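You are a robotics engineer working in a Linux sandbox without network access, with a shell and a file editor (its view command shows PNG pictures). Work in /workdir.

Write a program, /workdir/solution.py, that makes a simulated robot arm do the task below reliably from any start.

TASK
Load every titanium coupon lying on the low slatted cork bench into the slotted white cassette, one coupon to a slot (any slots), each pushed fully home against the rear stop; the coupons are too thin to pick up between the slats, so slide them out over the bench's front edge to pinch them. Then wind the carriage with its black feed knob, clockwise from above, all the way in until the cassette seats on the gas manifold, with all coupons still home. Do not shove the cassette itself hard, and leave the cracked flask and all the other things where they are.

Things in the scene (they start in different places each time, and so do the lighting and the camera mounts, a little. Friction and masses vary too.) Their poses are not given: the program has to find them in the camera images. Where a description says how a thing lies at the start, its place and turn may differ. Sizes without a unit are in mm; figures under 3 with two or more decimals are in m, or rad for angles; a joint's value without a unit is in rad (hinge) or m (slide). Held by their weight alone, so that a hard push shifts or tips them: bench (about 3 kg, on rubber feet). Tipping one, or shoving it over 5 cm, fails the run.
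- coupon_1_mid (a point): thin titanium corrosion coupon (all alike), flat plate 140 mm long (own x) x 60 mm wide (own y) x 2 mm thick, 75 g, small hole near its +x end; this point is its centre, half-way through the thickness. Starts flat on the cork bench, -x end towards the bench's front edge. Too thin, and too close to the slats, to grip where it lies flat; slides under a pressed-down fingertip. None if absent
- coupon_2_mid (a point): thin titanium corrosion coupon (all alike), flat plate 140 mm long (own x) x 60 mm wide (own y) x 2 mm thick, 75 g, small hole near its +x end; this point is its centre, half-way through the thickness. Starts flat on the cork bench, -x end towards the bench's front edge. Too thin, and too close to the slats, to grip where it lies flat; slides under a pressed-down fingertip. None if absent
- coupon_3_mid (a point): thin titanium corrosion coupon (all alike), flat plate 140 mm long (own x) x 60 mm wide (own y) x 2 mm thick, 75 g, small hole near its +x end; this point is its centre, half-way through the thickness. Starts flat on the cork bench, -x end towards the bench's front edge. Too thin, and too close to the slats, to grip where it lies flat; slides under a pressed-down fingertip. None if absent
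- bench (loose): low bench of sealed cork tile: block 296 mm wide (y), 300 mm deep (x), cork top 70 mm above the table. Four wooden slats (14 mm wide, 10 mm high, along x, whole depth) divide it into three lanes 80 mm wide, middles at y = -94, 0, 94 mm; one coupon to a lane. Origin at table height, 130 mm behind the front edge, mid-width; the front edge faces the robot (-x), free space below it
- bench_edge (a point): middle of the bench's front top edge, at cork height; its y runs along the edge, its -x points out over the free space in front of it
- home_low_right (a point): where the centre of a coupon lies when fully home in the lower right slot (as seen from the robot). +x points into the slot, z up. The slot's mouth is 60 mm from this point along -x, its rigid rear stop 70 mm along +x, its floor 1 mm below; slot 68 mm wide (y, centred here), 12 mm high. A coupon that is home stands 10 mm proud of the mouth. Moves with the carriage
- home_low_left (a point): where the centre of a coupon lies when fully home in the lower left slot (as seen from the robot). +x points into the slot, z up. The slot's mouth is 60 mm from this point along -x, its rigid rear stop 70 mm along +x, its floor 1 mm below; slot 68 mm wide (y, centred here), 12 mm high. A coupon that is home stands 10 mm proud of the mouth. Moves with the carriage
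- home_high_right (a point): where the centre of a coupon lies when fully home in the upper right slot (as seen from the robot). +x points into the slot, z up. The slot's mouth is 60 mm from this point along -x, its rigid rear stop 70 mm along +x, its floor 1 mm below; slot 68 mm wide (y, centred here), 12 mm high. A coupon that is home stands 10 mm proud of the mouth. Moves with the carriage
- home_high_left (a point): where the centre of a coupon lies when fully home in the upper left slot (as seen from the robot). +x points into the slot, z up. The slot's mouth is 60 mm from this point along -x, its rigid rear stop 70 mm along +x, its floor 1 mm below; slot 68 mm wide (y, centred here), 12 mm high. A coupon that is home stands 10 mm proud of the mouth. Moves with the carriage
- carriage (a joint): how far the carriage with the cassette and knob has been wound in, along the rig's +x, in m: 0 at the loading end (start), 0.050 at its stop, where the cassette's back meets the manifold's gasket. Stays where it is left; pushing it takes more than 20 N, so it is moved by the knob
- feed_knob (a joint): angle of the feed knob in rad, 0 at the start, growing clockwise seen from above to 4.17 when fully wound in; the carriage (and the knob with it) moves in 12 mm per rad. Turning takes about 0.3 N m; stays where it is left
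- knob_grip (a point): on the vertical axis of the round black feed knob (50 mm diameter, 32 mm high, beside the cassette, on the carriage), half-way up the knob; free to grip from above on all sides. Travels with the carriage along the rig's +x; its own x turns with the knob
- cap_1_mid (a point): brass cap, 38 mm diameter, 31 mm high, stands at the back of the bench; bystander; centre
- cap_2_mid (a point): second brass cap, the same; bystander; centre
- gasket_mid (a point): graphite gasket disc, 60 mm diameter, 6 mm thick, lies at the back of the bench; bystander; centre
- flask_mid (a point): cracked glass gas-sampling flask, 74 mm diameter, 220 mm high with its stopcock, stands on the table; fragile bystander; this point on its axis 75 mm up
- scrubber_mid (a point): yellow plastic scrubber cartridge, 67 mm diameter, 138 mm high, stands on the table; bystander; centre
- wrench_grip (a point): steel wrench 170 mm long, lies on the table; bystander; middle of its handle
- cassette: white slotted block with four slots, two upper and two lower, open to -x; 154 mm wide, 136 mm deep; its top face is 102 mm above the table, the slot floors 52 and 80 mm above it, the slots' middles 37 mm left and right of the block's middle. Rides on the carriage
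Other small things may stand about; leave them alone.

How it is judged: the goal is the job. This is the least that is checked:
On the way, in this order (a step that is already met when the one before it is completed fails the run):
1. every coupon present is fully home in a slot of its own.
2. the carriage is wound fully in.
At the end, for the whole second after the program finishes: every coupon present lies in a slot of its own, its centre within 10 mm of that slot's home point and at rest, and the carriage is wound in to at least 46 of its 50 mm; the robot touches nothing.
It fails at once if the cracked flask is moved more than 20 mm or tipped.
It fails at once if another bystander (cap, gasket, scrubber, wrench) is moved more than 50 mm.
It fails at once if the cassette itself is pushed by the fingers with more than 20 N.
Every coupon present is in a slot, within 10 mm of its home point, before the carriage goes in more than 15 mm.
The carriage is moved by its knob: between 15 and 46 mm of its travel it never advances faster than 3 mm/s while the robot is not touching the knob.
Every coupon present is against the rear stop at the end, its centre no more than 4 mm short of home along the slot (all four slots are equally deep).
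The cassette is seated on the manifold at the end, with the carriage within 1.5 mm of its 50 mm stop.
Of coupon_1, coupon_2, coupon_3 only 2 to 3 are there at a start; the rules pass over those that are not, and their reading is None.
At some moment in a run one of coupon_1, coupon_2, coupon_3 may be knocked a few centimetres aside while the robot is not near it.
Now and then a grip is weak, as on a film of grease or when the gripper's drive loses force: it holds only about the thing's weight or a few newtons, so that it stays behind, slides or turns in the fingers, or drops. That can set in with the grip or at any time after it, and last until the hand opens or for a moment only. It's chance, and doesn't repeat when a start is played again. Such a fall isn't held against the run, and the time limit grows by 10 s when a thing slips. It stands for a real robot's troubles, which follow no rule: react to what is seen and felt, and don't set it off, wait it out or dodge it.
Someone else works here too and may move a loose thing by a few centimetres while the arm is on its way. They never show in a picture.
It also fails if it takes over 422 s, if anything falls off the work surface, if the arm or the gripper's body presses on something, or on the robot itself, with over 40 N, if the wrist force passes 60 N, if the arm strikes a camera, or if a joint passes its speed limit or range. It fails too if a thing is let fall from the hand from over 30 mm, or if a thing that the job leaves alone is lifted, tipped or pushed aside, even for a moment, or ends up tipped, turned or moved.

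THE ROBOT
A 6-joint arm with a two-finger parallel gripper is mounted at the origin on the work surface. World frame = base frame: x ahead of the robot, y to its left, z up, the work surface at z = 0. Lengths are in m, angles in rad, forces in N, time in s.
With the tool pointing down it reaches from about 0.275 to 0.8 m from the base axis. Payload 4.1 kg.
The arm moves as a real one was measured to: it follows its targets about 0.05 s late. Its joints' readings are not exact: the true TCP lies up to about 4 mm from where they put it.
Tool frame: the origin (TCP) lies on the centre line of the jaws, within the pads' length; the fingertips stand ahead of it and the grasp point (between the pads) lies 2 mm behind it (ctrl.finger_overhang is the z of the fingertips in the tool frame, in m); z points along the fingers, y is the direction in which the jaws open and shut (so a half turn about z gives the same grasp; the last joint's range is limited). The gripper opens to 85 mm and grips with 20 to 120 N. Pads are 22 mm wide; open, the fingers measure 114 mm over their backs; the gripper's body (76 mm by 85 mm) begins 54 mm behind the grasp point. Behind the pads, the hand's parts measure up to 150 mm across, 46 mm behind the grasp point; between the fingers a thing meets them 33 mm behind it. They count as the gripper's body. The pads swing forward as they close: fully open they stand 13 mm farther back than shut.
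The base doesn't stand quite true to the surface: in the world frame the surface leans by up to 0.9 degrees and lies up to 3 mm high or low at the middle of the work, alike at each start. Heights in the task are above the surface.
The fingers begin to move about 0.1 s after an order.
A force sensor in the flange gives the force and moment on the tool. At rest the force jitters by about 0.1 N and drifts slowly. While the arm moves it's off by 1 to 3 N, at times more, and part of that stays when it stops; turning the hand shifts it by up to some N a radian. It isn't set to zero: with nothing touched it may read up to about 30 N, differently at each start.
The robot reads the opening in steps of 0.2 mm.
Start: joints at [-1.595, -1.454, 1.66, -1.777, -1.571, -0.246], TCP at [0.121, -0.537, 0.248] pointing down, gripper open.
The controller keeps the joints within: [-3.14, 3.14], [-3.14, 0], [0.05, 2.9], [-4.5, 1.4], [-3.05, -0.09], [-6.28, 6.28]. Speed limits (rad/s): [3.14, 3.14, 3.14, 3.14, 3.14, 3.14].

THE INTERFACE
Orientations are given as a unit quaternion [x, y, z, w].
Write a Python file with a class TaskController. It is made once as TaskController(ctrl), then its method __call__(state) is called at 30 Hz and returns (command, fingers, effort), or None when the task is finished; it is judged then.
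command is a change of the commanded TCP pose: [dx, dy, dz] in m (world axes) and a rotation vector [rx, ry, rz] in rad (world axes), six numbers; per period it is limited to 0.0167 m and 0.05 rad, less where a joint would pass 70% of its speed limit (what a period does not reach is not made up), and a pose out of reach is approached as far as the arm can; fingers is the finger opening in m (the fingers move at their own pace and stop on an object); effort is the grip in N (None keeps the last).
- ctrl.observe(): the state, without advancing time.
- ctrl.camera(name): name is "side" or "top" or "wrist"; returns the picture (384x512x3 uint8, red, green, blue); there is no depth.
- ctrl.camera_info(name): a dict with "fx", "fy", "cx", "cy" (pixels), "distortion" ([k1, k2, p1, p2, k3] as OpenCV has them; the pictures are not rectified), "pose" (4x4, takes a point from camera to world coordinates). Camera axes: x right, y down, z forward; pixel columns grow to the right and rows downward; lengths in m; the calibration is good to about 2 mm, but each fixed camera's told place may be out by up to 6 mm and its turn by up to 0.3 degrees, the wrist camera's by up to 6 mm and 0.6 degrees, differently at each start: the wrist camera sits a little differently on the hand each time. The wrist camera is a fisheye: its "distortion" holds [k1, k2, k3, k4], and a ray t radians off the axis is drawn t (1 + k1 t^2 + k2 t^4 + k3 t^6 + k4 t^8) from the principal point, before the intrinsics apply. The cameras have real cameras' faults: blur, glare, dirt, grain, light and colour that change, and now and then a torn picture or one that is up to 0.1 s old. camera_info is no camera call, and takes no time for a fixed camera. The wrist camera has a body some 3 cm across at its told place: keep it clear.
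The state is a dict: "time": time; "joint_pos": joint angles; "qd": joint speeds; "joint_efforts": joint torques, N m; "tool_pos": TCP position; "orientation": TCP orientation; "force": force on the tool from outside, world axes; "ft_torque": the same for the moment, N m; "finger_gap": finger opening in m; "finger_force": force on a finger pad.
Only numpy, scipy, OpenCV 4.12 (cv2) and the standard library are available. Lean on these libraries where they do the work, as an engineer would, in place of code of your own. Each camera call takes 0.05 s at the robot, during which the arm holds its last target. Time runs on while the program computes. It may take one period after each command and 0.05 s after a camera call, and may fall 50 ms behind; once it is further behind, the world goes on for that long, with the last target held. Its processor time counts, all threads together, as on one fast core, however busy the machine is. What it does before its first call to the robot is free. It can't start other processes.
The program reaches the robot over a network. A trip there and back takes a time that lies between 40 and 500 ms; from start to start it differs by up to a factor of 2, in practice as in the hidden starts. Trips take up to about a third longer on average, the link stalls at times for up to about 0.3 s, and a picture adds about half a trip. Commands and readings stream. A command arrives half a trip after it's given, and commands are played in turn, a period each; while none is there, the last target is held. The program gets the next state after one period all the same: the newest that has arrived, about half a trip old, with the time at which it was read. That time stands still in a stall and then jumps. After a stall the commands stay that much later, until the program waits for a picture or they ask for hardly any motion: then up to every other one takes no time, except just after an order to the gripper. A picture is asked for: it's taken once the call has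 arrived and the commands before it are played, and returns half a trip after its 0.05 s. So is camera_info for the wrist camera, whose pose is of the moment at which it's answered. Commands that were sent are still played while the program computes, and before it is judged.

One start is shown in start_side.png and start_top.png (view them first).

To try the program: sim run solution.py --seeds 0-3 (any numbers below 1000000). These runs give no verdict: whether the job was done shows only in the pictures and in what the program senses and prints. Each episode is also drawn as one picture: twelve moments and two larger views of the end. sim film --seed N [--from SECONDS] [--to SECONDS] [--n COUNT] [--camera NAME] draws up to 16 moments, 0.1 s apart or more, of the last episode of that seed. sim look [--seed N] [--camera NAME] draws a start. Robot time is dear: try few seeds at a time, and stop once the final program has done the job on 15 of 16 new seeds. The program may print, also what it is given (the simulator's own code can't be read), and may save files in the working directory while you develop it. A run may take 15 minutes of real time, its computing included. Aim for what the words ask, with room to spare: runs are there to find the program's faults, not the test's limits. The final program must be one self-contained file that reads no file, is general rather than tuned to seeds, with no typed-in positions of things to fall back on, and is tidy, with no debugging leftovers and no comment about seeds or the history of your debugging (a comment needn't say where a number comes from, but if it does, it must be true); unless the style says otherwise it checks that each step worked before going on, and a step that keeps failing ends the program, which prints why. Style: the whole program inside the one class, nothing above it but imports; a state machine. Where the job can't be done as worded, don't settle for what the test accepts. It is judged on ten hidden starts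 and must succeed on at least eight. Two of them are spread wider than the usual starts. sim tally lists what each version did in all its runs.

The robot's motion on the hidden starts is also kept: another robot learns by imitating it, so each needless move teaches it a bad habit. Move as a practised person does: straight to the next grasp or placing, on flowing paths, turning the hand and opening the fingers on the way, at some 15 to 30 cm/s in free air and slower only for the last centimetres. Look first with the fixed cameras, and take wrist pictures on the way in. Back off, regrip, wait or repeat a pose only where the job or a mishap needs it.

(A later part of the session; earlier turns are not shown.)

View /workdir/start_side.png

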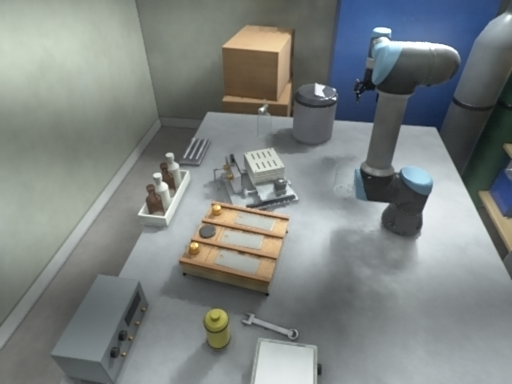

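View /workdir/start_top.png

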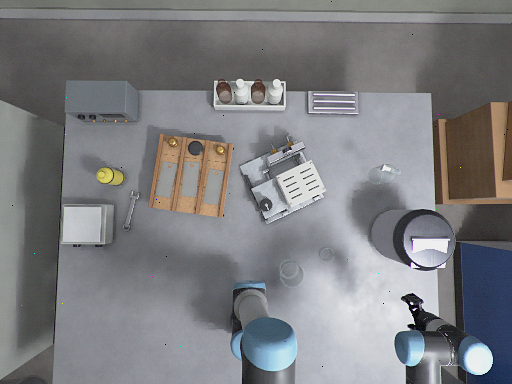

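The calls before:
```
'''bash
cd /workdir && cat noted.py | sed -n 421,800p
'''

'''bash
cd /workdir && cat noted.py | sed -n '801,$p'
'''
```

```text
            plane, area, max_turn = self.frame(z=self.CASSETTE_TOP), ((0.3, 0.9), (-0.55, 0.55)), np.pi
        else:
            plane, area, max_turn = self.cassette, ((-0.04, 0.18), (-0.11, 0.11)), 0.06
        image, clear, x, y = self.plan_view(view, "grey", plane, *area, 0.0025)
        closed = cv2.morphologyEx(image, cv2.MORPH_CLOSE, np.ones((7, 7), np.uint8))
        score, turns = self.match(np.minimum(1 - image / (closed + 1), 0.3) * clear, "cassette", max_turn)
        best = np.unravel_index(score.argmax(), score.shape)
        guess = plane @ self.frame(x[best], y[best], 0, turns[best]) @ self.frame(-self.VENT_MIDDLE)
        edges = np.vstack([self.outline(u, v, 0, self.VENT_HALF, (2, 6)) for u, v in self.VENTS])
        if first:
            pose, quality = self.fit(view, "grey", guess, edges, (0.005, 0.005, 0, 0.03, 0, 0), (2, 2))
        else:
            pose, quality = self.fit(view, "grey", guess, edges, (0.01, 0.01, 0.006, 0.03, 0.008, 0.008), (4, 3, 2, 2))
        self.note("cassette", pose, score[best], quality)
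        if score[best] < 0.05 or quality < 0.6:
            return False
        self.cassette = pose
        return True

    def likeness(self, view, poses, blur):
        """How well each of an array of poses fits a plain plate's outline, from 0 to 1."""
        a, b = self.COUPON_HALF
        rim = np.vstack([self.outline(0, 0, 0.001, (a, b), (12, 6))[:, :3],
                         [(x, y, 0.001) for x in (-0.03, 0, 0.03) for y in (-0.014, 0.014)]]).astype(np.float32)
        smooth = cv2.GaussianBlur(view["metal"], (0, 0), blur)
        slopes = np.dstack([cv2.Sobel(smooth, -1, 1, 0), cv2.Sobel(smooth, -1, 0, 1)])
        shading = cv2.medianBlur(np.ascontiguousarray(slopes[2::4, 2::4]), 5)
        slopes -= cv2.resize(shading, slopes.shape[1::-1])
        slopes /= 4 * np.median(np.abs(slopes[::4, ::4]), axis=(0, 1)) + 4
        slopes *= view["clear"][..., None]
        scores = []
        for chunk in np.array_split(poses.astype(np.float32), len(poses) // 4000 + 1):
            points = rim @ chunk[:, :3, :3].transpose(0, 2, 1) + chunk[:, None, :3, 3]
            pixels = self.project(view, points).astype(np.float32)
            seen = cv2.remap(slopes, pixels, None, cv2.INTER_LINEAR)
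            pieces = pixels[:, :36].reshape(-1, 12, 3, 2)
            along = pieces[:, :, 2] - pieces[:, :, 0]
            along /= np.linalg.norm(along, axis=2, keepdims=True) + 1e-6
            across = seen[:, :36].reshape(-1, 12, 3, 4)
            across = across[..., :2] * along[:, :, None, 1:] - across[..., 2:] * along[:, :, None, :1]
            strength = np.linalg.norm(np.tanh(across).mean(axis=2), axis=2).clip(0, 1)
            texture = np.tanh(np.linalg.norm(seen[:, 36:], axis=2)).mean(axis=1)
            scores.append(np.sqrt(strength).mean(axis=1) ** 2 - 0.4 * texture)
        return np.concatenate(scores)

    def find_held(self, view):
        """The pose in the tool frame of the coupon in the hand, which may have slid or
        swung down, and whether it is seen clearly."""
        grip = self.measured() @ self.frame(0, 0, self.grip_point()[2]) @ self.frame(pitch=-self.TILT, roll=np.pi).T
        for u, v in self.VENTS:     # a vent's edge is easily taken for the nose
            rim = self.outline(u, v, 0, np.add(self.VENT_HALF, 0.004), (2, 4))[:, :3]
            pixels = self.project(view, self.apply(self.cassette, rim))
            cv2.fillConvexPoly(view["clear"], cv2.convexHull(pixels.round().astype(np.int32)), 0.0)
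        reach = self.COUPON_HALF[0] - self.GRIP_INSET
        swings = np.array([grip @ self.frame(pitch=pitch) for pitch in np.radians(np.arange(-9, 93, 1.5))])
        slides = np.array([self.frame(reach + x, 0, z) for x in np.arange(-0.012, 0.016, 0.002) for z in (-0.005, 0)])
        poses = (swings[:, None] @ slides).reshape(-1, 4, 4)
        expected = self.measured() @ self.held
        edges = self.outline(reach, 0, 0.001, self.COUPON_HALF, (30, 7))
        found = []
        for guess in (expected, poses[self.likeness(view, poses, 1.0).argmax()]):
            pose, quality = self.fit(view, "metal", guess @ self.frame(-reach), edges,
                                     (0.003, 0.002, 0.002, 0.01, 0.03, 0), (3, 2, 2))
            pose = pose @ self.frame(reach)
            score = self.likeness(view, pose[None], 1.0)[0]
            change = np.linalg.norm((pose - expected)[:3, 3])
            found.append((score * quality * (1 - min(15 * change, 0.2)), pose, score > 0.25 and quality > 0.62))
            self.note("held", self.relative(pose @ self.frame(-reach), grip), score, quality, found[-1][0])
        _, pose, clear = max(found, key=lambda item: item[0])
        return self.relative(pose, self.measured()), clear

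    def table(self):
        """A frame on the work surface."""
        return self.frame(z=(self.bench[2, 3] - self.BENCH_TOP + self.cassette[2, 3] - self.CASSETTE_TOP) / 2)

    def find_stray(self, view, radius, step):
        """Updates the pose of a lost coupon. It lies near where it was last known to be,
        flat on the table or with its nose up on something, or it sticks out of the slot."""
        a, table = self.COUPON_HALF[0], self.table()
        shifts = np.stack(np.meshgrid(*2 * [np.arange(-radius, radius, step)]), -1).reshape(-1, 2)
        centres = self.stray[:2, 3] + shifts[np.linalg.norm(shifts, axis=1) < radius]
        ahead = np.arctan2(self.stray[1, 3], self.stray[0, 3]) / 2
        turns = np.arange(-np.pi / 2, np.pi / 2, step / 0.08)
        if radius < 0.05:
            ahead, turns = self.yaw(self.stray), turns[np.abs(turns) < 0.25]
        shapes = np.array([table @ self.frame(0, 0, 0.001 + a * np.sin(pitch), ahead + turn, -pitch)
                           for pitch in np.radians((0, 5, 12, 21, 30, 38))
                           for turn in turns if pitch < 0.1 or abs(turn) < 0.9])
        poses = np.repeat(shapes, len(centres), axis=0)
        poses[:, :2, 3] = np.tile(centres, (len(shapes), 1))
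        rear, nose = (poses[:, :3, 3] + s * a * poses[:, :3, 0] for s in (-1, 1))
        raised = nose[:, 2] - table[2, 3]
        propped = np.where(raised < 0.02, self.occupied(nose, 0.008), self.occupied(nose, -0.004))
        poses = poses[~self.occupied(rear, 0.0) & ((raised < 0.005) | propped)]
        scores = self.likeness(view, poses, 0.5 + 250 * step)
        edges = self.outline(a, 0, 0.001, self.COUPON_HALF, (24, 12))
        found = []
        for _ in range(6):
            guess = poses[scores.argmax()]
            pose, quality = self.fit(view, "metal", guess @ self.frame(-a), edges,
                                     (0.004, 0.004, 0.002, 0.05, 0.07, 0), (4, 3, 2, 2))
            pose = pose @ self.frame(a)
            plausible = abs(pose[2, 0] - guess[2, 0]) < 0.15
            found.append((self.likeness(view, pose[None], 1.0)[0] * quality * plausible, pose))
            self.note("stray", pose, scores.max(), quality, found[-1][0])
            scores[np.linalg.norm(poses[:, :3, 3] - guess[:3, 3], axis=1) < 0.008] = -1
        if self.slot is not None:
            found.append(self.find_in_slot(view))
        score, pose = max(found, key=lambda item: item[0])
        if score < 0.6 - 0.06 * self.tries.get("the lost coupon is not seen", 0):
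            return False
        self.stray = pose
        return True

    def find_in_slot(self, view):
        """Score and pose of the best fit of a coupon that sticks out of the slot. With its
        centre outside it tips until its nose meets the ceiling or its rear end the table."""
        a, (y, floor) = self.COUPON_HALF[0], self.slot
        poses, outer_parts = [], []
        for depth in np.arange(0.006, 0.120, 0.001):
            slope = min(0.010 / depth, (self.CASSETTE_TOP + floor) / (2 * a - depth)) if depth < a else 0.0
            for side, turn in product((-0.002, 0, 0.002), (-0.03, 0, 0.03)):
                mouth = self.cassette @ self.frame(0, y + side, floor + 0.001, turn, -np.arcsin(slope))
                poses.append(mouth @ self.frame(depth - a))
                outer_parts.append(mouth @ np.diag([1 - depth / (2 * a), 1, 1, 1]) @ self.frame(-a))
        scores = self.likeness(view, np.array(outer_parts), 1.0)
        self.note("in slot", self.relative(poses[scores.argmax()], self.cassette), scores.max())
        return scores.max(), poses[scores.argmax()]

    def occupied(self, points, margin):
        """Which points lie over the bench or the rig."""
        x, y, _ = self.apply(np.linalg.inv(self.bench), points).T
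        u, v, _ = self.apply(np.linalg.inv(self.cassette), points).T
        return (self.box(x - self.BENCH_DEPTH / 2, y, self.BENCH_DEPTH / 2 + margin, self.BENCH_HALF_WIDTH + margin)
                | self.box(u - 0.100, v - 0.055, 0.124 + margin, 0.134 + margin))

    def seen_home(self, view, slot):
        """Whether a coupon's end shows where it should when the coupon is home. Titanium is
        a little warmer in colour than the rig and the table, in shadow as in light."""
        y, floor = slot
        plane = self.cassette @ self.frame(0, y, floor + 0.002)
        metal, clear, x, _ = self.plan_view(view, "metal", plane, (-0.070, 0.0), (-0.024, 0.024), 0.0005)
        white = np.median(self.plan_view(view, "grey", self.cassette, (0.005, 0.020), (-0.05, 0.05), 0.005)[0])
        if white > 240:
            return False        # the glow of a burnt-out cassette tints all around it; only touch can tell
        warmth = cv2.blur(metal[..., 1] / (4 * metal[..., 0] + 10), (5, 1))
        # Highlights on the rig can look warm too. They outshine both the cassette and the coupon.
        highlight = min(max(0.97 * white, 1.15 * np.median(metal[-16:-6, :, 0])), 245)
        warmth[metal[..., 0] > highlight] = np.percentile(warmth, 5)
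        warmth = ndimage.median_filter(warmth, (11, 1))
        steps = np.median((warmth[14:] - warmth[:-14]) * clear[14:] * clear[:-14], axis=1)
        proud = -x[7:-7, 0]
        at_home = steps[np.abs(proud - self.PROUD + 0.0005) < 0.001].max()
        beyond = steps[proud > self.PROUD + 0.006].max()
        grey = np.log(metal[..., 0] + 10)
        outlined = np.median(np.abs(grey[14:] - grey[:-14])[np.abs(proud - self.PROUD) < 0.001]) > 0.15
        self.note("home", slot, proud[steps.argmax()], at_home, beyond, outlined)
        if at_home > 0.009:
            return at_home > 0.015 or beyond < 1.25 * at_home
        return outlined and at_home > 0.003 and beyond < 0.012

    def find_knob(self, view):
        """Updates the knob's angle from its pointer, and moves the cassette's pose to match."""
        unwound = self.cassette @ self.frame(-self.FEED * self.turned)
        plane = unwound @ self.frame(*self.KNOB_TOP)
        image, _, x, y = self.plan_view(view, "grey", plane, (-0.035, 0.085), (-0.032, 0.032), 0.001)
        score, turns = self.match(np.log(image + 20), "knob")
        turns = (1 - turns) % (2 * np.pi) - 1
        score[np.hypot(x - self.FEED * turns, y) > 0.008] = 0
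        best = np.unravel_index(score.argmax(), score.shape)
        edges = [self.edge((-0.023, s * self.POINTER_HALF, 0), (-0.007, s * self.POINTER_HALF, 0), (0, -s, 0), 10)
                 for s in (-1, 1)]
        for angle in np.linspace(-2.4, 2.4, 16):
            c, s = np.cos(angle), np.sin(angle)
            edges.append([(self.HUB_RADIUS * c, self.HUB_RADIUS * s, 0, -s, c, 0, -c, -s, 0)])
        guess = plane @ self.frame(x[best], y[best], 0, -turns[best])
        pose, quality = self.fit(view, "grey", guess, np.vstack(edges), (0.002, 0.002, 0, 0.1, 0, 0), (2, 2))
        self.note("knob", self.relative(pose, plane), score[best], quality, turns[best] - self.yaw(self.relative(pose, guess)))
        if score[best] < 0.1 or quality < 0.5:
            return False
        self.turned = turns[best] - self.yaw(self.relative(pose, guess))
        self.cassette = unwound @ self.frame(self.FEED * self.turned)
        return True

    def note(self, *a):
        pass

    # ----------------------------------------------------------------- motion

    def path(self, *legs, blend=0.4):
        """One pose per period through legs of (pose, speed), with the corners rounded."""
        points = np.array([np.zeros(6)] + [self.difference(pose, self.hand) for pose, _ in legs])
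        steps = np.diff(points, axis=0)
        turns = steps[:, 3:] * (0.40, 0.40, 0.22)       # as lengths; tilting asks most of the joints
        lengths = np.maximum(np.linalg.norm(steps[:, :3], axis=1), np.linalg.norm(turns, axis=1))
        times = np.r_[0, np.cumsum(lengths / [speed for _, speed in legs] + 1e-6)]
        window = np.hanning(round(blend / self.DT) + 2)[1:-1]
        ticks = np.arange(2 - len(window), times[-1] / self.DT + len(window)) * self.DT
        track = [np.convolve(np.interp(ticks, times, axis), window / window.sum(), "valid") for axis in points.T]
        return [self.moved(self.hand, step) for step in np.transpose(track)]

    def glide(self, *legs, blend=0.4, unless=lambda: False):
        """Follows a path; stops early, and returns False, if `unless` comes true."""
        for pose in self.path(*legs, blend=blend):
            if unless():
                step = self.step
                for share in (0.8, 0.6, 0.4, 0.2):
                    yield self.moved(self.hand, share * step)
                return False
            yield pose
        return True

    def hold(self, seconds, until=lambda: False):
        for _ in range(round(seconds / self.DT)):
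            if until():
                return
            yield self.hand

    def wrist_picture(self):
        yield from self.hold(0.13)
        view = self.look("wrist")
        if np.linalg.norm(self.now["tool_pos"] - self.hand[:3, 3]) > 0.0004 and np.abs(self.now["qd"]).max() < 0.006:
            self.hand = self.measured()     # the arm dropped part of what it was sent
        return view

    def feel(self, target, speed, zone, leash, limit, lead=0.03, unless=lambda: False):
        """Moves straight towards target until something pushes back by limit.

        zone is the stretch of the way where contact may come. There the command
        stays within `leash` of the last reading, which bounds the force however late
        the readings are; elsewhere within `lead`. Returns the force met, or None."""
        start, step = self.hand, self.difference(target, self.hand)
        length = np.linalg.norm(step[:3])
        direction = step[:3] / length
        rest = -self.unloaded @ direction
        sent = pace = 0.0
        waited = 0
        while waited < 45 and not unless():
            reached = (self.now["tool_pos"] - start[:3, 3]) @ direction
            force = -self.now["force"] @ direction - rest
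            inside = zone[0] < reached < zone[1]
            if force > (limit if inside else limit + 6):
                return force
            if reached > length - 0.0007:
                break
            rest += np.clip(0.2 * force, -0.15, 0.02 if inside else 0.15)
            bound = reached + lead
            if reached < zone[1]:
                bound = max(reached + leash, min(bound, zone[0]))
            pace = np.clip((min(bound, length + 0.001) - sent) / 0.1, 0, min(speed, pace + 0.4 * self.DT))
            sent = min(sent + pace * self.DT, length)
            waited = waited + 1 if pace < 1e-4 or sent == length else 0
            yield self.moved(start, step * sent / length)
        return None

    def gripping(self, width=2 * COUPON_HALF[1]):
        """Whether the fingers hold something of this width firmly."""
        return -0.006 < self.now["finger_gap"] - width < 0.005 and self.now["finger_force"] > 0.5 * self.effort

    def empty(self):
        return self.now["finger_gap"] < 2 * self.COUPON_HALF[1] - 0.007

    def close_on(self, width, effort):
        """Shuts the fingers; returns whether they hold something of this width firmly."""
        self.fingers, self.effort = width - 0.012, effort
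        yield from self.hold(2.0, lambda: self.now["finger_gap"] < width + 0.002)
        since = self.now["time"]
        yield from self.hold(1.0, lambda: self.gripping(width) or self.now["time"] > since + 0.3)
        return self.gripping(width)

    def open_to(self, gap):
        """Opens the fingers and gives them time to let go."""
        self.fingers = gap
        yield from self.hold(0.2)

    def way_out(self):
        """Legs that take a low hand back and up until it clears the bench and the rig."""
        rise = self.CASSETTE_TOP + 0.035 - self.hand[2, 3]
        if rise < 0.005:
            return []
        back = -np.array([np.cos(self.yaw(self.hand)), np.sin(self.yaw(self.hand)), 0])
        return [(self.moved(self.hand, 0.012 * back), self.NEAR),
                (self.moved(self.hand, 0.030 * back + (0, 0, rise)), self.FAST)]

    def grip_point(self):
        return np.array([0, 0, self.tip(2 * self.COUPON_HALF[1]) - self.GRIP_DEPTH])

    def grip_pose(self, coupon, up=0.0):
        """Hand pose that holds a coupon by its long edges, at its rear end."""
        return self.tool(coupon, self.GRIP_INSET - self.COUPON_HALF[0], 0, up, at=self.grip_point())

    def pinch_view(self, lane):
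        """Hand pose just above the end of a coupon that overhangs this lane."""
        return self.tool(self.level(self.bench), 0.005 - self.OVERHANG, lane, 0.038)

    def nose_at(self, depth, height, dip=0.0):
        """Hand pose with the held coupon's nose this deep in the slot and this high over its floor."""
        y, floor = self.slot
        coupon = self.cassette @ self.frame(depth, y, floor + height, 0, dip) @ self.frame(-self.COUPON_HALF[0])
        return coupon @ np.linalg.inv(self.held)

    def aim_pose(self):
        """Hand pose before the slot from which the coupon's nose shows against the cassette's plain top."""
        return self.tool(self.cassette, self.GRIP_INSET - 2 * self.COUPON_HALF[0] - 0.011, self.slot[0], 0.036)

    def pusher(self):
        """Tool point on the side of the fingertips that pushes a coupon home."""
        return (self.PAD_HALF, 0, self.tip(self.PUSH_GAP) - 0.006)

    def push_pose(self, x, up=0.0):
        y, floor = self.slot
        return self.tool(self.cassette, x, y, floor + 0.001 + up, at=self.pusher())

    def lane(self):
        return min(self.LANES, key=lambda middle: abs(middle - self.coupon[1, 3]))

    def askew(self):
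        """Whether the coupon rides on a slat."""
        a, b = self.COUPON_HALF
        rim = self.apply(self.coupon, [(x, y, 0) for x in np.linspace(-a, a, 8) for y in (-b, b)])
        return np.any((rim[:, 0] > 0) & (np.abs(rim[:, 1] - self.lane()) > 0.044))

    def droop(self):
        """How far the held coupon has swung nose down from the way it was gripped."""
        x, _, z = self.frame(pitch=-self.TILT, roll=np.pi)[:3, :3] @ self.held[:3, 0]
        return np.arctan2(-z, x)

    # ----------------------------------------------------------------- states

    def retry(self, state, why, otherwise=None):
        """The state to go to after a failed step, in turn with `otherwise` if that is given.
        Ends the program if the step keeps failing."""
        self.tries[why] = self.tries.get(why, 0) + 1
        if self.tries[why] >= self.MAX_TRIES:
            print(f"Giving up: {why}.")
            return "done"
        print(f"{self.now['time']:.1f} s: {why}.")
        return otherwise if otherwise and self.tries[why] % 2 == 0 else state

    def survey(self):
        """Finds everything from above and calibrates the wrist camera."""
        yield self.hand
        self.bench = self.cassette = None
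        view = self.look("top")
        if not (self.find_bench(view) and self.find_cassette(view)):
            return self.retry("survey", "the bench or the cassette is not seen from above")
        self.coupons = self.find_coupons(view)
        self.total = max(2, len(self.coupons))
        if not self.coupons:
            return self.retry("survey", "no coupon is seen on the bench")
        if not self.calibrate_wrist():
            return self.retry("survey", "the wrist camera does not see the fingers")
        return "approach"

    def approach(self):
        """Goes to the front of the nearest coupon's lane."""
        self.coupon = min(self.coupons, key=lambda c: np.linalg.norm((self.bench @ c - self.hand)[:3, 3]),
                          default=self.frame(self.COUPON_HALF[0]))
        above = self.tool(self.level(self.bench), 0.0, self.lane(), 0.075)
        legs, blend = self.way_out(), 0.4
        if self.hand[2, 3] > 0.23:
            # From the parked pose: stay high, and swing round the base rather than across it.
            middle = self.moved(self.hand, 0.55 * self.difference(above, self.hand))
            middle[:2, 3] *= np.clip(np.hypot(*middle[:2, 3]), 0.36, 0.48) / np.hypot(*middle[:2, 3])
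            middle[2, 3] = self.hand[2, 3]
            legs, blend = [(middle, self.FAST)], 0.7
        for pose in self.path(*legs, (above, self.FAST), blend=blend):
            if pose[2, 3] > self.CASSETTE_TOP + 0.02:
                self.fingers = 0.0
            yield pose
        return "locate"

    def locate(self):
        """Measures bench and coupon from close by, as either may have been moved."""
        view = yield from self.wrist_picture()
        if not self.find_bench(view):
            return self.retry("locate", "the bench is not seen")
        seen = self.find_coupons(view)
        side = self.relative(self.hand, self.bench)[1, 3]
        known = [c[1, 3] for c in seen] + [self.coupon[1, 3]]
```

```text
        self.coupons = seen + [c for c in self.coupons if np.abs(np.subtract(known, c[1, 3])).min() > 0.05]
        self.total = max(self.total, min(3, len(self.loaded) + len(seen)))
        here = [c for c in seen if abs(c[1, 3] - self.coupon[1, 3]) < 0.05]
        if not here:
            if len(self.loaded) + len(self.coupons) >= self.total:
                return self.retry("locate", "the coupon is not seen in its lane", otherwise="approach")
            if self.stray is None:
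                self.stray = self.bench @ self.frame(-self.COUPON_HALF[0], self.lane())
            return self.retry("locate", "the coupon is not seen on the bench", otherwise="search")
        self.coupon, self.stray = here[0], None
        if abs(self.coupon[1, 3] - side) > 0.05:
            return self.retry("approach", "the bench has been moved")
        if self.COUPON_HALF[0] - self.coupon[0, 3] > self.OVERHANG - 0.009:
            return "pinch"
        if self.relative(self.hand, self.bench)[2, 3] < 0.05:
            return self.retry("slide", "the coupon did not slide far enough")
        return "slide"

    def slide(self):
        """Presses the shut fingertips on the coupon and draws it over the edge."""
        corner = (-self.PAD_HALF, 0, self.tip(0))
        x, y = self.coupon[:2, 3]
        askew = self.askew()
        base = self.level(self.bench @ self.frame(x, y, 0.002)) @ self.frame(-x, -y)
        top = self.SLAT_HEIGHT * askew + (0.0 if self.touched else max(self.BENCH_TOP - self.bench[2, 3], 0.0))

        def at(x, y, z):
            return self.tool(base, x, y, z, at=corner)

        self.fingers = 0.0
        yield from self.glide((at(x, y, top + 0.018), self.FAST), (at(x, y, top + 0.0025), self.NEAR))
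        force = yield from self.feel(at(x, y, -0.008), 0.02, (0.0, 1.0), 0.0018, 3.0)
        if force is None:
            return self.retry("approach", "the coupon is not felt under the fingertips")
        height = self.apply(self.relative(self.measured(), base), corner)[2] + self.SPRING * force
        self.note("touch", height, force)
        rest, pressed = self.now["force"][2] - force, height - 0.0013
        lane = y if askew else self.lane()
        end = self.COUPON_HALF[0] - self.OVERHANG
        yield at(x, y, pressed)
        lift = 0.0
        for tick, pose in enumerate(self.path((at(end - 0.001, lane, pressed), 0.09))):
            if tick > 12:
                lift += 6e-6 * np.clip(self.now["force"][2] - rest - 8.0, -8, 8)
            yield self.moved(pose, (0, 0, lift))
        for pose in self.path((at(end, lane, top + 0.020), self.NEAR), (self.pinch_view(lane), self.FAST)):
            if self.apply(self.relative(pose, base), corner)[2] > height + 0.002:
                self.fingers = self.PINCH_GAP
            yield pose
        if not askew and abs(height) < 0.006:
            # The fingers fix the camera least well along its line of sight; the touch settles that.
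            sight = -self.mount[:3, 3] / np.linalg.norm(self.mount[:3, 3])
            self.mount = self.moved(self.mount, -height * sight)
            self.bench, self.touched = self.moved(self.bench, (0, 0, height)), True
        return "locate"

    def pinch(self):
        """Grips the overhanging end of the coupon by its long edges."""
        coupon = self.level(self.bench @ self.coupon)
        self.fingers = self.PINCH_GAP
        yield from self.hold(1.5, lambda: self.now["finger_gap"] > 0.05)
        yield from self.glide((self.grip_pose(coupon, 0.022), self.FAST),
                              (self.grip_pose(coupon), self.NEAR), blend=0.3)
        while not (yield from self.close_on(2 * self.COUPON_HALF[1], 60.0)):
            missed = self.empty()
            yield from self.open_to(self.PINCH_GAP)
            if missed:
                return self.retry("approach", "the pinch missed the coupon")
            if self.retry("pinch", "the pinch is weak") == "done":
                return "done"
        self.held = self.relative(coupon, self.grip_pose(coupon))
        self.coupons = [c for c in self.coupons if c is not self.coupon]
        self.slot = None
        return "put_back" if self.askew() else "carry"

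    def carry(self):
        """Brings the coupon before a slot. The low slot, if needed, is filled first."""
        free = [slot for slot in self.HIGH_SLOTS if slot not in self.loaded]
        self.slot = self.LOW_SLOT if self.total - len(self.loaded) > len(free) else free[0]
        up = self.moved(self.hand, self.bench[:3, :3] @ (-0.004, 0, 0.014))
        out = self.moved(self.hand, self.bench[:3, :3] @ (-0.035, 0, 0.055))
        arrived = yield from self.glide((up, self.NEAR), (out, self.FAST), (self.aim_pose(), self.FAST),
                                        unless=self.slipping)
        return "aim" if arrived else self.retry("slipped", "the coupon slips in the fingers")

    def slipping(self):
        """Whether the grip has gone weak or empty; notes where the coupon then was."""
        if not self.empty() or self.stray is None:
            self.stray = self.measured() @ self.held
        return not self.gripping()

    def aim(self):
        """Measures the cassette, and the coupon in the hand, in one picture."""
        view = yield from self.wrist_picture()
        if self.slipping():
            return self.retry("slipped", "the coupon slips in the fingers")
        if not self.find_cassette(view):
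            return self.retry("aim", "the cassette is not seen")
        held, clear = self.find_held(view)
        if clear:
            self.held = held
        elif self.tries.get("the coupon is not seen in the hand", 0) < 2:
            # If a second picture and a fresh pinch don't help, the pose known from the pinch must do.
            return self.retry("aim", "the coupon is not seen in the hand", otherwise="put_back")
        inset = self.COUPON_HALF[0] + self.apply(np.linalg.inv(self.held), self.grip_point())[0]
        if abs(self.droop()) > 0.15 or abs(inset - self.GRIP_INSET) > 0.007:
            return self.retry("put_back", "the coupon has shifted in the fingers")
        return "insert"

    def insert(self):
        """Feeds the coupon into its slot as far as the fingers allow, and lets go."""
        # Entering the low slot nose down keeps the hand high over the table.
        dip = 0.10 if self.slot == self.LOW_SLOT else 0.01
        depth = self.COUPON_HALF[0] - self.apply(np.linalg.inv(self.held), self.grip_point())[0] - 0.033
        force, firm = None, True

        def lost():
            nonlocal firm
            firm &= not self.slipping()
            return self.empty()

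        if (yield from self.glide((self.nose_at(-0.011, 0.016, dip), self.FAST),
                                  (self.nose_at(-0.006, 0.0058, dip), self.NEAR), unless=self.slipping)):
            force = yield from self.feel(self.nose_at(depth, 0.0052), 0.10, (0.004, 0.008), 0.0028, 3.5, unless=lost)
        entered = self.apply(self.relative(self.measured() @ self.held, self.cassette), (self.COUPON_HALF[0], 0, 0))[0]
        self.note("inserted", entered, force, self.now["force"] - self.unloaded)
        if entered < depth - 0.006:
            if force is None:
                return self.retry("slipped", "the coupon slips in the fingers")
            back = self.moved(self.hand, -self.cassette[:3, 0] * (max(entered, 0) + 0.015))
            yield from self.glide((back, self.NEAR), (self.aim_pose(), self.NEAR))
            return self.retry("aim", "the coupon catches on the slot", otherwise="put_back")
        yield from self.open_to(0.072)
        if not firm:
            return self.retry("search", "the coupon may have stayed behind in the slot")
        end = entered - 2 * self.COUPON_HALF[0]
        for pose in self.path((self.push_pose(end - 0.010), self.NEAR), blend=0.3):
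            if self.apply(self.relative(pose, self.cassette), self.pusher())[0] < end - 0.002:
                self.fingers = self.PUSH_GAP
            yield pose
        yield from self.hold(1.5, self.empty)
        if not self.empty():
            yield from self.open_to(0.072)
            return self.retry("search", "the coupon has stayed behind in the slot")
        return "push"

    def push(self):
        """Pushes the coupon in with the sides of the fingertips until the rear stop is felt."""
        def reached(hand):
            return self.apply(self.relative(hand, self.cassette), self.pusher())[0]

        way = -self.PROUD - reached(self.hand)
        lead = 0.014 if self.slot in self.pushed_again else 0.03
        force = yield from self.feel(self.push_pose(0.004 - self.PROUD), 0.09, (way - 0.003, 1.0), 0.0025, 3.5, lead)
        self.note("stop", reached(self.measured()), force)
        if force is None or reached(self.measured()) < -self.PROUD - 0.0045:
            self.stray = self.cassette @ self.frame(-0.03, *self.slot)
            return self.retry("search", "the coupon is not felt against the rear stop")
        self.loaded.append(self.slot)
        self.stray = self.slot = None
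        self.tries.clear()
        return "approach" if len(self.loaded) < self.total else "inspect"

    def inspect(self):
        """Checks, on the way to the knob, that no coupon has been knocked out again."""
        self.fingers = 0.070
        yield from self.glide((self.moved(self.hand, -0.012 * self.cassette[:3, 0]), self.NEAR),
                              (self.tool(self.cassette, -0.052, self.HIGH_SLOTS[1][0], 0.042), self.FAST))
        while not self.find_cassette(view := (yield from self.wrist_picture())):
            if self.retry("inspect", "the cassette is not seen") == "done":
                return "done"
        if self.pick_loose(view, self.loaded[:-1]):
            return self.retry("reach_in", "a coupon does not look home")
        return "finish" if self.wound() else "wind"

    def pick_loose(self, view, slots):
        """Takes up the first slot whose coupon does not look home. One that has been
        pushed a second time is known to be home by touch."""
        for slot in slots:
            if slot not in self.pushed_again and not self.seen_home(view, slot):
                self.pushed_again.append(slot)
                self.loaded.remove(slot)
                # Assume the worst: it is so far out that it has tipped, rear end down.
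                self.slot, self.stray = slot, self.cassette @ self.frame(-0.015, slot[0], slot[1] - 0.012)
                return True
        return False

    def wound(self):
        return self.turned > self.FULL_TURN - 0.08

    def wind(self):
        """Turns the knob to its stop in one grip, following the carriage."""
        knob = self.cassette @ self.frame(*self.KNOB_TOP)
        rest = self.FULL_TURN - self.turned
        if self.turned < 0.01 and self.hand[2, 2] > -0.99:
            heading = 1.0       # wound up beforehand, to share the long turn
        else:
            heading = self.yaw(self.relative(self.hand, knob)) + max(0, self.now["joint_pos"][5] + rest - 5.0)

        def at(turn, up=0.0):
            return knob @ self.frame(self.FEED * min(turn, rest), 0, up - 0.005, heading - turn, 0, np.pi)

        self.fingers = 0.070
        yield from self.glide((at(0, 0.035), self.FAST), (at(0), self.NEAR))
        yield from self.hold(1.0, lambda: np.linalg.norm(self.now["tool_pos"] - self.hand[:3, 3]) < 0.001)
        free_force, moment = self.now["force"], self.now["ft_torque"][2]
        yield from self.close_on(self.KNOB_WIDTH, 35.0)
        turn = pace = 0.0
        give = np.zeros(3)
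        while turn < rest + 0.3 and self.gripping(self.KNOB_WIDTH):
            force = self.now["force"] - free_force
            # The moment's reading drifts as the hand turns; the stop shows as a sudden rise.
            moment += 0.1 * (self.now["ft_torque"][2] - moment)
            if (turn > rest and self.now["ft_torque"][2] - moment > 0.5) or np.hypot(*force[:2]) > 32:
                break
            # Give way to side forces, which come from turning about a slightly wrong axis.
            give += 9e-6 * (force - np.clip(force, -2, 2)) * (1, 1, 0)
            pace = min(pace + 3 * self.DT, 1.3, 0.25 + 2.5 * max(rest - 0.05 - turn, 0))
            turn += pace * self.DT
            yield self.moved(at(turn), give)
        self.note("wound", turn, give * 1e3, self.now["force"] - free_force, self.now["ft_torque"][2] - moment)
        yield from self.open_to(0.070)
        yield from self.glide((self.moved(self.hand, (0, 0, 0.050)), 0.18))
        return "verify"

    def verify(self):
        """Sees that the knob's pointer is at the stop and the coupons are still home."""
        view = yield from self.wrist_picture()
        if not self.find_knob(view):
            return self.retry("verify", "the knob's pointer is not seen")
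        if not self.wound():
            return self.retry("wind", "the knob is short of its stop")
        if self.find_cassette(view) and not self.pick_loose(view, self.loaded[::-1]):
            return "finish"
        # Turn the wrist back the way it came, not the shorter way round.
        unwind = max(self.now["joint_pos"][5] - 1.0, 0.0)
        for _ in range(2):
            yield from self.glide((self.moved(self.hand, (0, 0, 0, 0, 0, unwind / 2)), self.FAST))
        return "inspect" if self.slot is None else self.retry("reach_in", "a coupon does not look home")

    def finish(self):
        yield self.hand
        print(f"Done: {len(self.loaded)} coupons home, carriage in by {1000 * self.FEED * self.turned:.1f} mm.")
        return "done"

    # ---------------------------------------------------------------- mishaps

    def slipped(self):
        """Sees whether a coupon that slipped is still between the fingers."""
        view = yield from self.wrist_picture()
        self.slipping()
        if not self.empty():
            self.held, _ = self.find_held(view)
            return "put_back"
        x, y, _ = self.relative(self.stray, self.bench)[:3, 3]
        if x > -0.02 and abs(y) < self.BENCH_HALF_WIDTH:
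            self.coupons.append(self.frame(x, self.lane()))
            return "approach"
        return "search"

    def put_back(self):
        """Lays a badly held coupon back in its lane, nose first, for a fresh pinch."""
        lane, droop = self.lane(), max(self.droop(), 0.0)
        length = self.COUPON_HALF[0] - self.apply(np.linalg.inv(self.held), self.grip_point())[0]
        nose = 2 * self.COUPON_HALF[0] - self.OVERHANG

        def at(angle, up):
            return self.tool(self.bench, nose - length * np.cos(angle), lane, up + length * np.sin(angle),
                             at=self.grip_point())

        # Stop short of the cork: a coupon that has slid down the pads must not be levered over the edge.
        legs = [(at(angle, self.GRIP_DEPTH + 0.001), self.NEAR) for angle in np.linspace(droop, 0, 5)]
        if abs(self.relative(self.hand, self.bench)[1, 3] - lane) > 0.008 or self.askew():
            above = at(droop, 0.050)
            rise = self.moved(self.hand, (0, 0, max(above[2, 3] - self.hand[2, 3], 0)))
            legs = [(rise, self.NEAR), (above, 0.2)] + legs
        if not (yield from self.glide(*legs, unless=lambda: self.slipping() and self.empty())):
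            return "slipped"
        yield from self.open_to(self.PINCH_GAP)
        self.coupon = self.frame(nose - self.COUPON_HALF[0], lane)
        self.coupons.append(self.coupon)
        yield from self.glide((self.pinch_view(lane), self.NEAR))
        return "locate"

    def search(self):
        """Looks down on the place where a coupon was lost, from farther back each time."""
        back = 0.085 + 0.04 * self.tries.get("the lost coupon is not seen", 0)
        above = self.tool(self.frame(*self.stray[:2, 3], 0, self.yaw(self.stray)), -back, 0, 0.09 + back)
        above[:2, 3] *= max(1, 0.32 / np.hypot(*above[:2, 3]))
        for pose in self.path(*self.way_out(), (above, self.FAST)):
            if pose[2, 3] > self.CASSETTE_TOP + 0.02:
                self.fingers = 0.074
            yield pose
        view = yield from self.wrist_picture()
        if self.slot is not None:
            self.find_cassette(view)
        if not self.find_stray(view, back + 0.035, 0.006):
            return self.retry("search", "the lost coupon is not seen")
        x, y, z = self.relative(self.stray, self.cassette)[:3, 3]
        if self.slot is not None and x > -0.003 and abs(y - self.slot[0]) < 0.01 and z > self.slot[1] - 0.003:
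            return "reach_in"
        return "retrieve"

    def reach_in(self):
        """Puts the fingertips behind a coupon that sticks out of its slot."""
        x, _, z = self.apply(self.relative(self.stray, self.cassette), (-self.COUPON_HALF[0], 0, 0))
        up = min(z - self.slot[1] - 0.001, 0.0)
        self.fingers = self.PUSH_GAP
        yield from self.glide((self.push_pose(x - 0.012, 0.030), self.FAST), (self.push_pose(x - 0.012, up), self.NEAR))
        return "push"

    def retrieve(self):
        """Picks a fallen coupon up by the middle of its long edges and lays it in its lane."""
        a, b = self.COUPON_HALF
        level = self.level(self.stray)
        close = self.tool(level, -a, 0, 0.135 - level[2, 3], tilt=0.1)
        close[:2, 3] *= max(1, 0.31 / np.hypot(*close[:2, 3]))
        yield from self.glide((close, self.FAST))
        view = yield from self.wrist_picture()
        if not self.find_stray(view, 0.014, 0.002):
            return self.retry("search", "the lost coupon is not seen")
        table = self.table()[2, 3]
        coupon, pitch = self.stray, np.arcsin(self.stray[2, 0])
        covered = self.occupied(self.apply(coupon, [(x, y, 0) for x in np.arange(a, -a, -0.005) for y in (-b, b)]), 0.0)
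        overlap = 0.005 * covered.reshape(-1, 2).any(axis=1).sum()
        if pitch < 0.15 and coupon[2, 3] < table + 0.025:
            # A slight slope is poorly seen, and needs something under the nose.
            pitch = min(pitch, 0.08) if overlap and pitch > 0.04 else 0.0
            coupon = self.frame(*coupon[:2, 3], table + 0.001 + a * pitch, self.yaw(coupon), -pitch)
        x = np.clip(a - overlap - 0.025, -0.045, 0.0)
        gap, width = 0.072, 2 * b - 0.001

        def at(up, gap):
            return self.tool(coupon, x, 0, up, tilt=0.0, at=(0, 0, self.tip(gap)))

        self.fingers = gap
        over = self.moved(at(0.04, gap), (0, 0, max(0.0, 0.09 - at(0.04, gap)[2, 3])))
        yield from self.glide((over, self.FAST), (at(0.02, gap), self.NEAR), (at(0.004, gap), self.NEAR))
        room = (self.apply(at(0.004, gap), (-self.PAD_HALF, 0, self.tip(gap)))[2] - table - 0.004) / np.cos(pitch)
        force = yield from self.feel(at(-0.007, gap), 0.02, (room, 1.0), 0.0008, 3.0)
        tips = self.apply(self.relative(self.measured(), coupon), (0, 0, self.tip(gap)))[2]
        self.note("table", tips, force, x, overlap)
        yield from self.glide((at(tips + (0.0001 if force else 0), width), self.NEAR), blend=0.2)
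        if not (yield from self.close_on(2 * b, 25.0)):
            yield from self.open_to(gap)
            return self.retry("search", "the fallen coupon is not gripped")
        self.held = self.relative(coupon, at(tips if pitch else -0.001, width))
        back = -(overlap + 0.010 if overlap else 0.0) * level[:3, 0]
        lane = self.lane()
        laid = self.bench @ self.frame(a - self.OVERHANG + 0.002, lane, self.SLAT_HEIGHT + 0.004 - min(tips, 0))
        laid = laid @ np.linalg.inv(self.held)
        above = self.moved(laid, (0, 0, 0.035))
        arrived = yield from self.glide(
            (self.moved(self.hand, back + (0, 0, 0.002)), 0.06),
            (self.moved(self.hand, back + (0, 0, above[2, 3] - self.hand[2, 3])), self.NEAR),
            (above, 0.18), (laid, self.NEAR), blend=0.6, unless=lambda: self.slipping() and self.empty())
        self.slot = None
        if not arrived:
            return self.retry("slipped", "the fallen coupon slips again")
        yield from self.open_to(self.PINCH_GAP)
        self.coupon = self.frame(a - self.OVERHANG, lane)
        self.coupons.append(self.coupon)
        yield from self.glide((self.moved(self.hand, (0, 0, 0.010)), self.NEAR),
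                              (self.pinch_view(lane), self.NEAR))
        return "locate"
```

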